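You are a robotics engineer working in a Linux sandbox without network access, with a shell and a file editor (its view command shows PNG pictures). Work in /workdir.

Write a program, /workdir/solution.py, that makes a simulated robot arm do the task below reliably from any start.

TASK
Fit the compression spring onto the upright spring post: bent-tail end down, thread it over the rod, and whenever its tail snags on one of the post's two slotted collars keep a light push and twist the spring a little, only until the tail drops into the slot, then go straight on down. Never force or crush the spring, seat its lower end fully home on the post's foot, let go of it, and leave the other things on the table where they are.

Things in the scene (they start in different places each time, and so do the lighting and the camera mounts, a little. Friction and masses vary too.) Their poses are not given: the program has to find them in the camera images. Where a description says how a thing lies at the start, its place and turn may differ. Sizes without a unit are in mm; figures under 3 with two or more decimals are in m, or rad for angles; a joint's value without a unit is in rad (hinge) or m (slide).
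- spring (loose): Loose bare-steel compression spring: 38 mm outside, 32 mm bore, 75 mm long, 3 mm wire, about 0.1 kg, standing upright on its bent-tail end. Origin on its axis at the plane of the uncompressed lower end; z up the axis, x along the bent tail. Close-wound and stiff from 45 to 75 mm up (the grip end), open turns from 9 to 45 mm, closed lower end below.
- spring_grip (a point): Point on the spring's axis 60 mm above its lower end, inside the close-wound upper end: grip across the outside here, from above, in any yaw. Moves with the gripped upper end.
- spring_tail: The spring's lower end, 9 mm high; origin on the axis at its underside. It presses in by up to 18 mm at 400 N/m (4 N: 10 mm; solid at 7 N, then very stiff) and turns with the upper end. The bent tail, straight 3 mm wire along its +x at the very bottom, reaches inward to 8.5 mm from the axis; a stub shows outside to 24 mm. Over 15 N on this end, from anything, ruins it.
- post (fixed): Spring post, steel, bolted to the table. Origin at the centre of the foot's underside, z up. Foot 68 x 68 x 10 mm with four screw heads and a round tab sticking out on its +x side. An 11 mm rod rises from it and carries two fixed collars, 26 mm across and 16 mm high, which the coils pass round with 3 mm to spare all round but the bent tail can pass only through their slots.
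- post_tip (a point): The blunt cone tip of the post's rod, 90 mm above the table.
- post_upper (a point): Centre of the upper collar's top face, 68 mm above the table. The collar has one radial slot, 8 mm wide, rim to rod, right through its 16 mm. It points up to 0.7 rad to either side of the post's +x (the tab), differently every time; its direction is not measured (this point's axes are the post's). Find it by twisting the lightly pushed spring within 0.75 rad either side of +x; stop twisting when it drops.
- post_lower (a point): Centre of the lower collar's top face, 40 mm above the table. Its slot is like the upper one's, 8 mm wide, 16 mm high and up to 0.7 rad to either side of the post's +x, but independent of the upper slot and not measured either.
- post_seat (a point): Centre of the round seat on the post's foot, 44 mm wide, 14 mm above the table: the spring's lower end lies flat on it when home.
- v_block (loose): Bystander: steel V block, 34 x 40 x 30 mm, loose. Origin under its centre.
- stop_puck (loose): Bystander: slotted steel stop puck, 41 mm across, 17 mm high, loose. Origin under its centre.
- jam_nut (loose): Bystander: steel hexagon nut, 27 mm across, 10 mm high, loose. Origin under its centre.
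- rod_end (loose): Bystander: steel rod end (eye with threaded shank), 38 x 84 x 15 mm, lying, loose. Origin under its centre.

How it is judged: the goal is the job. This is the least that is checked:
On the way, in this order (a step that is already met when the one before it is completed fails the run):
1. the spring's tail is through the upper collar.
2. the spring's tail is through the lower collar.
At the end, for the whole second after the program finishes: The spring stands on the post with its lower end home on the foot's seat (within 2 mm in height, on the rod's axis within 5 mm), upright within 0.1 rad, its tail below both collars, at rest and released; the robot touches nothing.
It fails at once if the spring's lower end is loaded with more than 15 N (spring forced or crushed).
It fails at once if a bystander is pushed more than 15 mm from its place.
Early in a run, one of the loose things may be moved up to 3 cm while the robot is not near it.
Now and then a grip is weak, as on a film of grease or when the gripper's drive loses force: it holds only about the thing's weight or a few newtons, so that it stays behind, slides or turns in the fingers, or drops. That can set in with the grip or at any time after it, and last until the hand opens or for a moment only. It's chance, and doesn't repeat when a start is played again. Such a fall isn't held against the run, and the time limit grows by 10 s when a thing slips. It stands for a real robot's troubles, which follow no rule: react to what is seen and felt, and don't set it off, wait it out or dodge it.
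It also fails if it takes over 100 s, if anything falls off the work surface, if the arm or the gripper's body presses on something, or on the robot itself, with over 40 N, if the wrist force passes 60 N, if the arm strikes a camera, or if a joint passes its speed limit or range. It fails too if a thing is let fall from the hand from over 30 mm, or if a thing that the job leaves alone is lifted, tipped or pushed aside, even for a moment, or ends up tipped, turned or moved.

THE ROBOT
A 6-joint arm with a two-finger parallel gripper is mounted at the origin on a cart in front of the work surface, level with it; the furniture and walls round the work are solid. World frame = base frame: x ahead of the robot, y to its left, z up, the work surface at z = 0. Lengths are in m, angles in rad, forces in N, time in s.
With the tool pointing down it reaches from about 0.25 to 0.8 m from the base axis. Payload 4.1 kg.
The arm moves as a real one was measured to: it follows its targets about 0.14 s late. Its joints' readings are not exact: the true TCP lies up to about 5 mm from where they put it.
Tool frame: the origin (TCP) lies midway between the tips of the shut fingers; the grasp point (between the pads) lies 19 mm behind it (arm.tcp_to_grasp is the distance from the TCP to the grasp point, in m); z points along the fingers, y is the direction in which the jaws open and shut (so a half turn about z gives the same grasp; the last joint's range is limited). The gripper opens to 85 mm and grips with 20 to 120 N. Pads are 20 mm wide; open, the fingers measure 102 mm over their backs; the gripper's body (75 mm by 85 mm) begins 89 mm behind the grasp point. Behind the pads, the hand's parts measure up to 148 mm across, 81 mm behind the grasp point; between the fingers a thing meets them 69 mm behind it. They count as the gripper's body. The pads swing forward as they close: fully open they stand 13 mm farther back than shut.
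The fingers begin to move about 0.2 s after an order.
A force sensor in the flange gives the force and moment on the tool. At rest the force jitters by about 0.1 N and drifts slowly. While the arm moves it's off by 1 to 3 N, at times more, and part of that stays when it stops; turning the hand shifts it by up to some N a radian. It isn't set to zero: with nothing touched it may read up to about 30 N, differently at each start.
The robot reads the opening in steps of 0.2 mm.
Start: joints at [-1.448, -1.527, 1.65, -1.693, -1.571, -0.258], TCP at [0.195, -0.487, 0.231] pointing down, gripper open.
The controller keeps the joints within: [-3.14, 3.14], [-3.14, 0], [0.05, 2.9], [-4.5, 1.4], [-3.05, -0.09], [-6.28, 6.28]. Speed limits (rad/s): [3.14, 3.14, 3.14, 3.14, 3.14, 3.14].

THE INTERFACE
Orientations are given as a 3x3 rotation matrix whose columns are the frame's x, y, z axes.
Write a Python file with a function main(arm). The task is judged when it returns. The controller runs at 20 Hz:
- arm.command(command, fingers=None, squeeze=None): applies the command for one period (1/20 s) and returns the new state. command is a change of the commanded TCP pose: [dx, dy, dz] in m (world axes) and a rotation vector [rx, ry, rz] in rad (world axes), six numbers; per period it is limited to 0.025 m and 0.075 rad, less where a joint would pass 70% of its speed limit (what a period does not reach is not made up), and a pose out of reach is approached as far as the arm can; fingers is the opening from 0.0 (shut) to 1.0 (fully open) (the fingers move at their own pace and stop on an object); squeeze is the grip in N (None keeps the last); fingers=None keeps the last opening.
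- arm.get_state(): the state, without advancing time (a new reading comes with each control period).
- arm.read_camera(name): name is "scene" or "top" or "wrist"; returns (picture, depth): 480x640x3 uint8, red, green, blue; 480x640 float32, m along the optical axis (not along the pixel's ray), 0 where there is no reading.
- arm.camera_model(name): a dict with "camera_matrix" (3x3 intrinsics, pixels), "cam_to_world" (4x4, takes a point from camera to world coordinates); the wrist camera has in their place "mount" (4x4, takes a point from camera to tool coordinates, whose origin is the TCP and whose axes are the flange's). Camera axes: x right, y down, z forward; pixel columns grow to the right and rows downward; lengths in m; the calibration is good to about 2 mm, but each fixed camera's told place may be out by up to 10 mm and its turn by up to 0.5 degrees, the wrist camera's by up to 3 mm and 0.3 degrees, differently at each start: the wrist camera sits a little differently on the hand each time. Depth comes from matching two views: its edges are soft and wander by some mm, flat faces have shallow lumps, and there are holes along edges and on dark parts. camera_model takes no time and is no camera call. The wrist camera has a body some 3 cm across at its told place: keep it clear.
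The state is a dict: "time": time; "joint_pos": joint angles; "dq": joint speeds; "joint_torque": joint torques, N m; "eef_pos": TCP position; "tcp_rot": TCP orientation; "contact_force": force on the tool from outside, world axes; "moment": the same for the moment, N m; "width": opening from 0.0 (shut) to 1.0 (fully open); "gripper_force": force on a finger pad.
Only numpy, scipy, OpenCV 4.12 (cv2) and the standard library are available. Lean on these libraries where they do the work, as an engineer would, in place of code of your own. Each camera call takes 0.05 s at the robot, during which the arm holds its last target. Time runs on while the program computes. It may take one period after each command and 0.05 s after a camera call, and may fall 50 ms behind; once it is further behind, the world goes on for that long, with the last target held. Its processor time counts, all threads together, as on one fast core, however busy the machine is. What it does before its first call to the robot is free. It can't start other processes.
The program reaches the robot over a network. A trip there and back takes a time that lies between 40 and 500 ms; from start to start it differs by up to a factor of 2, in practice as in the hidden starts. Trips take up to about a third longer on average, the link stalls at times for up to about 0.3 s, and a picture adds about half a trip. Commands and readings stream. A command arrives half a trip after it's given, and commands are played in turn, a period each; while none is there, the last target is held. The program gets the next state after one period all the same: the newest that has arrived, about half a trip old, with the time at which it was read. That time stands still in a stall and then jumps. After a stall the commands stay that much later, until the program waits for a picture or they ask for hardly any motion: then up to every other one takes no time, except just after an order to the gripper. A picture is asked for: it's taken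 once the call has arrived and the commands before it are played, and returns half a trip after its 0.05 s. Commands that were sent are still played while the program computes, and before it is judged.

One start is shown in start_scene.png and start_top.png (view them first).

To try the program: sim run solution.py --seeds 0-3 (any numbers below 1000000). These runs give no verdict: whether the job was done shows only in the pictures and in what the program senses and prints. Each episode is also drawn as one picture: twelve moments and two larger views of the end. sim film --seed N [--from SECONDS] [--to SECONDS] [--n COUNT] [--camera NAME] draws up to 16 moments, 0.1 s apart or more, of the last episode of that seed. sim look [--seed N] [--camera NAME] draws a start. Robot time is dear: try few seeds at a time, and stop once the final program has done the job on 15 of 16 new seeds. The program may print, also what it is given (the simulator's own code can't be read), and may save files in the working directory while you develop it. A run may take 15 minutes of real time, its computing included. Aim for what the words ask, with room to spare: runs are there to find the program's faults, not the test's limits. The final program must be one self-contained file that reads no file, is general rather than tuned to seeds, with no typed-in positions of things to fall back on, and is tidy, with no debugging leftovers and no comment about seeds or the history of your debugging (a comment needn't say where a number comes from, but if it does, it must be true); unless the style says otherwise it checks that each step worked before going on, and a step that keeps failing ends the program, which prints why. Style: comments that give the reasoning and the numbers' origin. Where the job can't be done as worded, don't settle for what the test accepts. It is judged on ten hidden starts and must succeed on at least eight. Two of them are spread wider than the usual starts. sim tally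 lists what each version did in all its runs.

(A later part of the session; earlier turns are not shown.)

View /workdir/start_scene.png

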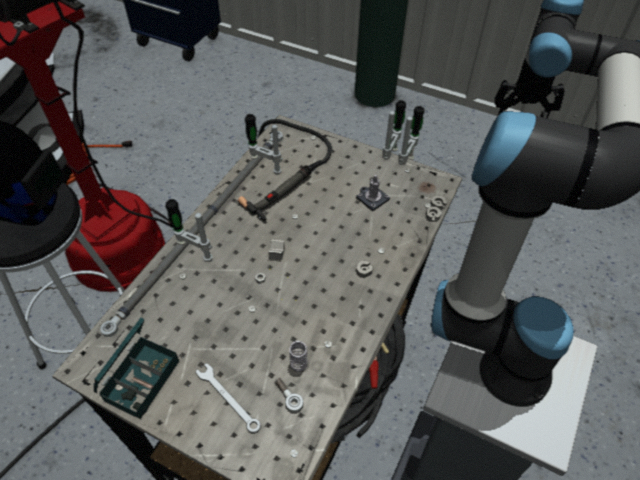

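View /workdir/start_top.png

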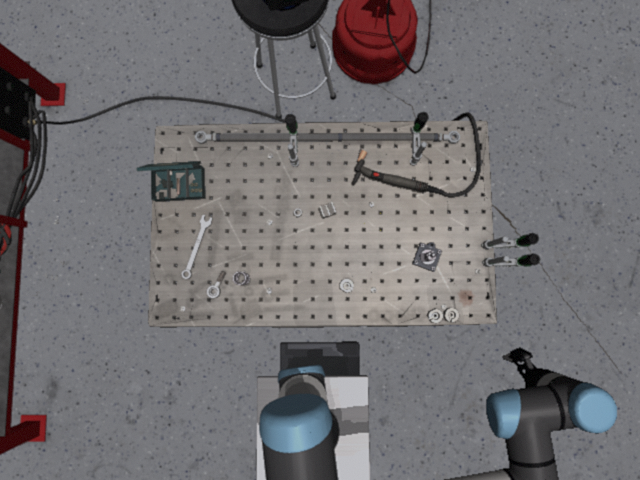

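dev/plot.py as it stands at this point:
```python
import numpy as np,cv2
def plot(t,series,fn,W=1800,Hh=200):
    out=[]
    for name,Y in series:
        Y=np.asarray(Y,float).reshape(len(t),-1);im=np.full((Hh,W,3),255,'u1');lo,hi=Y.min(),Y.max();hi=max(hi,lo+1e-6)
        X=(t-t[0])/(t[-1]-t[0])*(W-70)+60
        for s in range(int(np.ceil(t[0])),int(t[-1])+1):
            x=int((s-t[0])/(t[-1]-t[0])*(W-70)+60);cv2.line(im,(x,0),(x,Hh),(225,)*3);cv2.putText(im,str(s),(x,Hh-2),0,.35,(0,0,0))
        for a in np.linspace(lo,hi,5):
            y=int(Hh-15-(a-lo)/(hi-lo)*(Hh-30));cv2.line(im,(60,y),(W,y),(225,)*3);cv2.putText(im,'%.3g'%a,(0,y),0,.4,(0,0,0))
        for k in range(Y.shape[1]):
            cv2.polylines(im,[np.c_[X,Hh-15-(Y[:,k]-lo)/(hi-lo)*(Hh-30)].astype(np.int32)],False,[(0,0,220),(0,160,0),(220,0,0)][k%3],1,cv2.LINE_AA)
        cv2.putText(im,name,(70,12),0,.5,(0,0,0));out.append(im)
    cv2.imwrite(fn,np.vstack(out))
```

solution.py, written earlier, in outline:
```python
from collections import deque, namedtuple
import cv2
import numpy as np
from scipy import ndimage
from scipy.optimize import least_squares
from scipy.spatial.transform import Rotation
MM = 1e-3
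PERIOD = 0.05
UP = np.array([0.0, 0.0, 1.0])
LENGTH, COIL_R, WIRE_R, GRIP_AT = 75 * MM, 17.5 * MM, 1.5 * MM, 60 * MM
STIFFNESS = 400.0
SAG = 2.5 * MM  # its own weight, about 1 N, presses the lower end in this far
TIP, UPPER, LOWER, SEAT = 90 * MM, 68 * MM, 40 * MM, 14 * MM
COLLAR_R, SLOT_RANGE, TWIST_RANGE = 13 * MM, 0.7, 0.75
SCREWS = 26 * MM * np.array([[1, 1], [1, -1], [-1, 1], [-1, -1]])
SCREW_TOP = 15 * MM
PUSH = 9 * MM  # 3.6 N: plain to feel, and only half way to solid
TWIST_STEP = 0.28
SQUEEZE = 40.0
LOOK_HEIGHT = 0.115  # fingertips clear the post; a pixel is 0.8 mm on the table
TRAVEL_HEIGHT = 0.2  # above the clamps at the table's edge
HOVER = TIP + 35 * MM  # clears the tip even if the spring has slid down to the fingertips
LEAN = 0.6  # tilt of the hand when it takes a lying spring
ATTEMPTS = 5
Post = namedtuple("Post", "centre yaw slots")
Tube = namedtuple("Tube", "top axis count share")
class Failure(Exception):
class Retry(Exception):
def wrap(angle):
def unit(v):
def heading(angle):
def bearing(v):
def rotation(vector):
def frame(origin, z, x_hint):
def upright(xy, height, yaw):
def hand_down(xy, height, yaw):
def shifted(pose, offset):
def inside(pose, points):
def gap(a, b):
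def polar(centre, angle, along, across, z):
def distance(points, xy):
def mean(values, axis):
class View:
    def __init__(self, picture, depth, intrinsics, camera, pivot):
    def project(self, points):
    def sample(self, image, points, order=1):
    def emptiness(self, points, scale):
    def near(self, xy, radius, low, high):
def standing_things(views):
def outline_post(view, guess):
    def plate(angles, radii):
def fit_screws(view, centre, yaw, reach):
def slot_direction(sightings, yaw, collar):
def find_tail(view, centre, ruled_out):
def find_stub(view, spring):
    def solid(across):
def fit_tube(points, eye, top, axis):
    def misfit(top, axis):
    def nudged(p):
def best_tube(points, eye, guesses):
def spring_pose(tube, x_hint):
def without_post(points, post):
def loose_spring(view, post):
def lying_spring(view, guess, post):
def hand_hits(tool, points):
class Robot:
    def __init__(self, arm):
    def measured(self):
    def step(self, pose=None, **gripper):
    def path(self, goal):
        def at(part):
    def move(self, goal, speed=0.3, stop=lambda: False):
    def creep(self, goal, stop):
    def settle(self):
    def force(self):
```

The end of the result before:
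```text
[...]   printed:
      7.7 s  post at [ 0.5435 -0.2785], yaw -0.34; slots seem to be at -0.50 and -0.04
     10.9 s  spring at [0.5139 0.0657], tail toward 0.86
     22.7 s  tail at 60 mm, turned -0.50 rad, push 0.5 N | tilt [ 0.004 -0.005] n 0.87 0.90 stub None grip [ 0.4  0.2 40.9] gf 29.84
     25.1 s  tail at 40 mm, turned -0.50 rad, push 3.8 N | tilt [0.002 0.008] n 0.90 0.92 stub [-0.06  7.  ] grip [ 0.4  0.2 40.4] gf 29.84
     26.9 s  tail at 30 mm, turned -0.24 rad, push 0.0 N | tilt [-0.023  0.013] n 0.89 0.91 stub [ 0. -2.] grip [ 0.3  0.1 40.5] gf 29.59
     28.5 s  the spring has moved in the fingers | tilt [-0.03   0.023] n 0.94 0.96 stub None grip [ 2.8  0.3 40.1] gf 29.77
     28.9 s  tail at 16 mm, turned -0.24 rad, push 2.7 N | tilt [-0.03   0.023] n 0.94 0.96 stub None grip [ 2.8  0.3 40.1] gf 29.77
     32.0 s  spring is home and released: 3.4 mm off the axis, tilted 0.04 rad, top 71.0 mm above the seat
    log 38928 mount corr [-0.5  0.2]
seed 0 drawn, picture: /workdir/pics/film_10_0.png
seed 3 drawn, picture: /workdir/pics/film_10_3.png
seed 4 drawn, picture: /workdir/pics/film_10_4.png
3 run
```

```bash
cd /workdir; cat > dev/lib.py <<'E'
import sys,glob,pickle;sys.path.insert(0,'.');sys.path.insert(0,'dev')
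import solution as S
from solution import *
from plot import plot
def load(k): return pickle.load(open(f'dev/log_{k}.pkl','rb'))
def mk(v):
    T=np.eye(4);T[:3,:3]=v['s']['tcp_rot'];T[:3,3]=v['s']['eef_pos']
    V=View(v['im'],v['dp'],v['m']['camera_matrix'],T@v['mount'],T[:3,3]);return V,shifted(T,-V.table*UP)
def sheet(vs,fn,sl=(slice(180,440),slice(220,390)),n=6):
    c=[]
    for v in vs:
        im=v['im'][sl].astype(float);dp=v['dp'][sl];z=lambda x:cv2.resize(x,None,fx=2,fy=2,interpolation=cv2.INTER_NEAREST)
        x=z(np.clip(im[...,::-1]*1.5,0,255).astype('u1'));cv2.putText(x,'%.1f'%v['s']['time'],(5,20),0,.7,(0,255,255),2)
        H=cv2.applyColorMap(np.clip((dp-.15)/.2*255,0,255).astype('u1'),cv2.COLORMAP_TURBO);H[dp==0]=0;c.append(np.vstack([x,z(H)]))
    while len(c)%n: c.append(c[0]*0)
    cv2.imwrite(fn,np.vstack([np.hstack(c[i:i+n]) for i in range(0,len(c),n)]))
def forces(L,fn,t0=0,t1=999):
    st=[s for p,s in L['steps'] if t0<=s['time']<=t1];t=np.array([s['time'] for s in st]);F=np.array([s['tcp_rot'].T@s['contact_force'] for s in st]);M=np.array([s['tcp_rot'].T@s['moment'] for s in st])
    plot(t,[('z',[s['eef_pos'][2] for s in st]),('yaw',np.unwrap([bearing(s['tcp_rot'][:,0]) for s in st])),('Fxy',F[:,:2]-F[0,:2]),('Fup',F[0,2]-F[:,2]),('M',M-M[0]),('gf',[s['gripper_force'] for s in st]),('w',[s['width']*85 for s in st])],fn,Hh=160)
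E
cat > dev/v11.py <<'E'
from lib import *
sheet(load(38928)['views'][-6:],'dev/o.png');sheet(load(39083)['views'][-6:],'dev/o1.png')
forces(load(39144),'dev/o2.png',15)
E
PYTHONPATH=dev python3 dev/v11.py
```

View /workdir/dev/o.png

View /workdir/dev/o1.png

View /workdir/dev/o2.png

```text
Traceback (most recent call last):
  File "/workdir/dev/v11.py", line 1, in <module>
    from lib import *
  File "/workdir/dev/lib.py", line 2, in <module>
    import solution as S
  File "/workdir/solution.py", line 11, in <module>
    import cv2
ModuleNotFoundError: No module named 'cv2'
```

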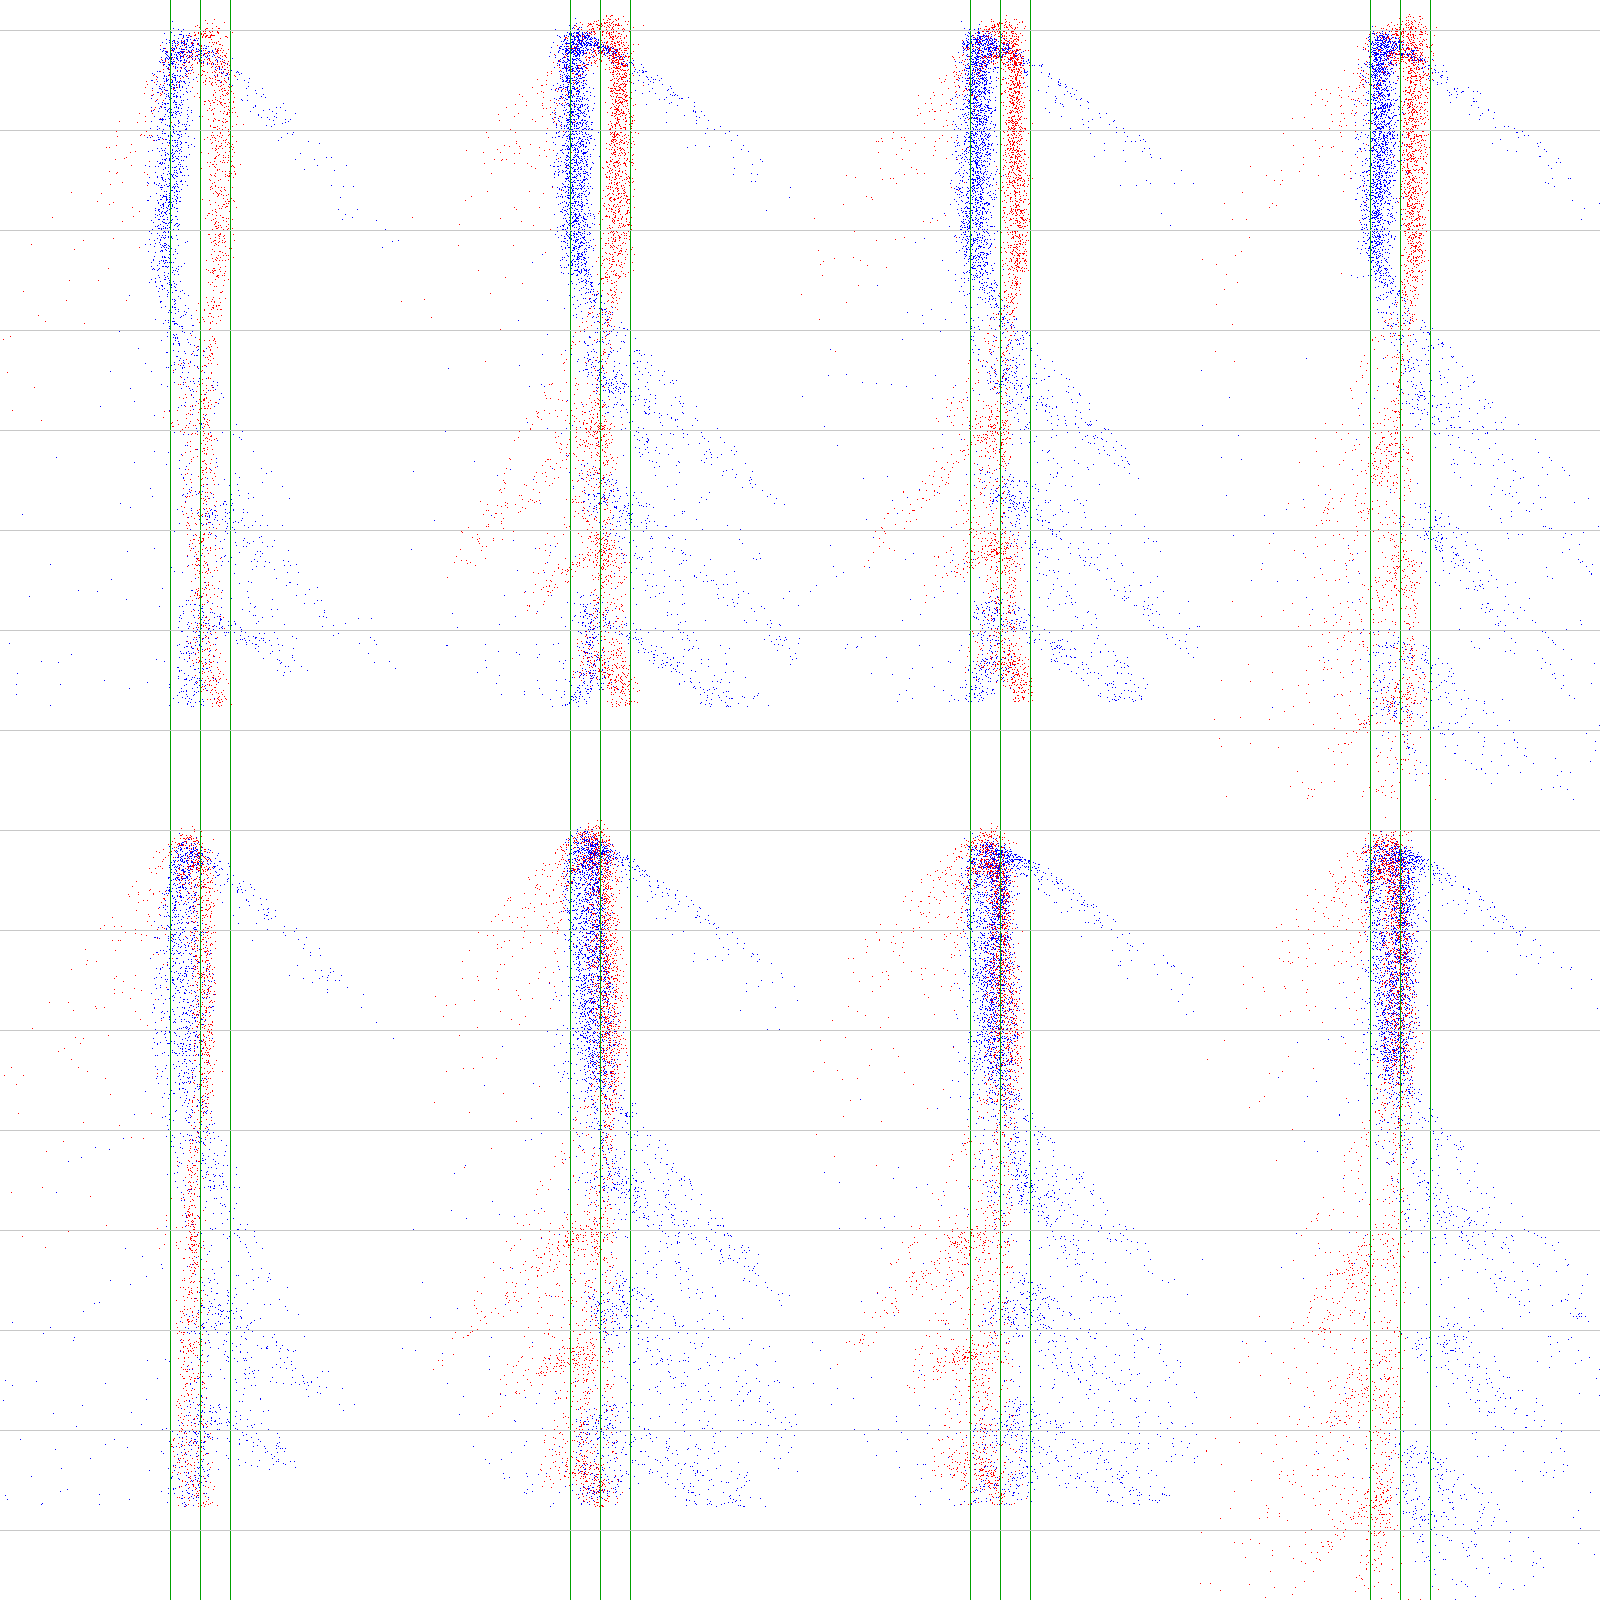

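```text
The path /workdir/dev/o1.png does not exist. Please provide a valid path.
```

```text
The path /workdir/dev/o2.png does not exist. Please provide a valid path.
```

```bash
cd /workdir; python3 dev/v11.py
```

View /workdir/dev/o.png

View /workdir/dev/o1.png

View /workdir/dev/o2.png

```text
Traceback (most recent call last):
  File "/workdir/dev/v11.py", line 2, in <module>
    sheet(load(38928)['views'][-6:],'dev/o.png');sheet(load(39083)['views'][-6:],'dev/o1.png')
          ~~~~^^^^^^^
  File "/workdir/dev/lib.py", line 5, in load
    def load(k): return pickle.load(open(f'dev/log_{k}.pkl','rb'))
                        ~~~~~~~~~~~^^^^^^^^^^^^^^^^^^^^^^^^^^^^^^^
ModuleNotFoundError: No module named 'program'
```

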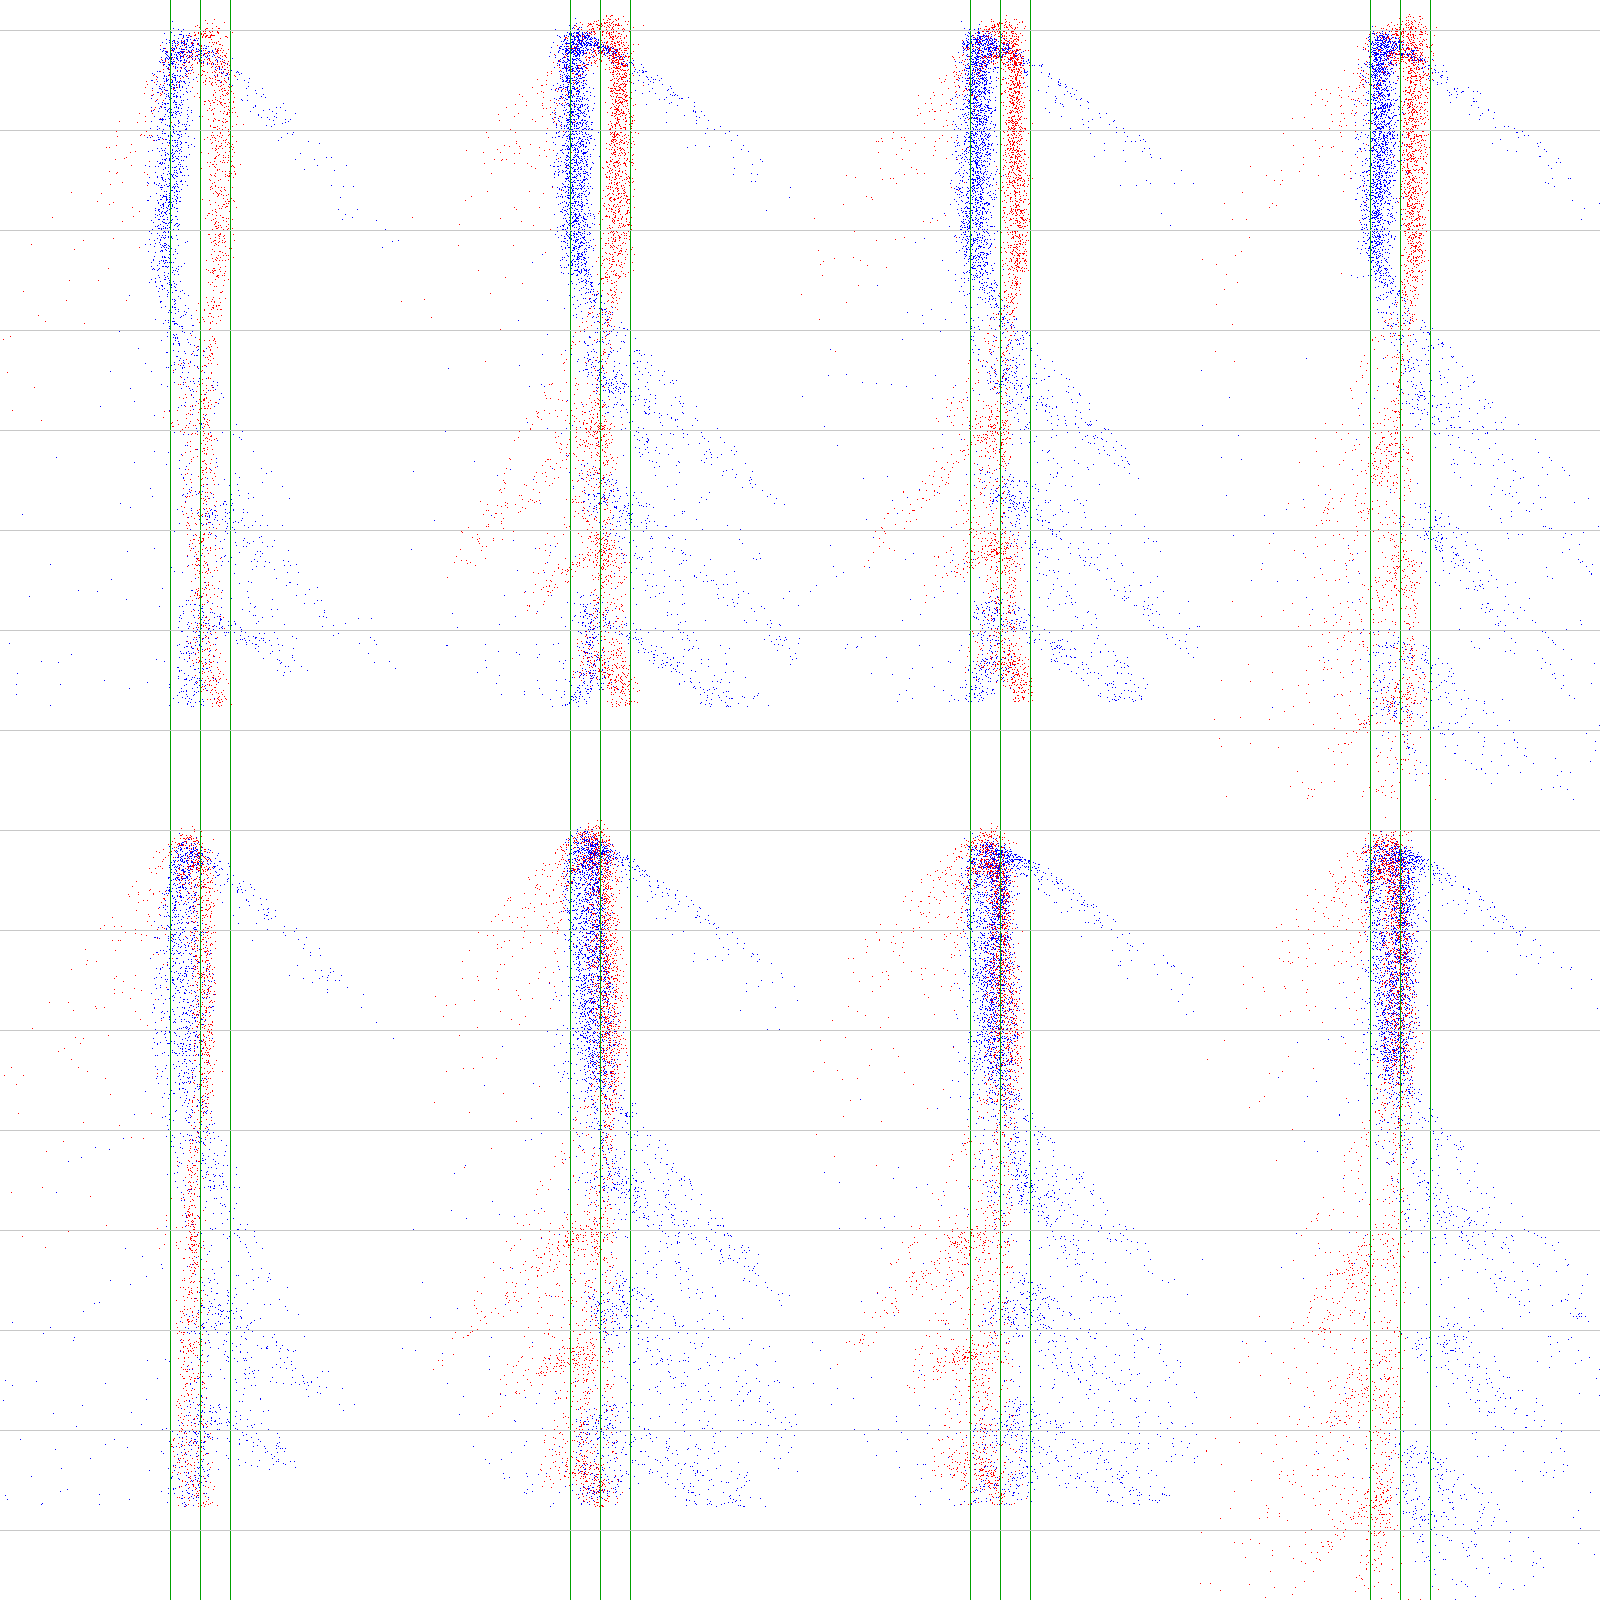

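```text
The path /workdir/dev/o1.png does not exist. Please provide a valid path.
```

```text
The path /workdir/dev/o2.png does not exist. Please provide a valid path.
```

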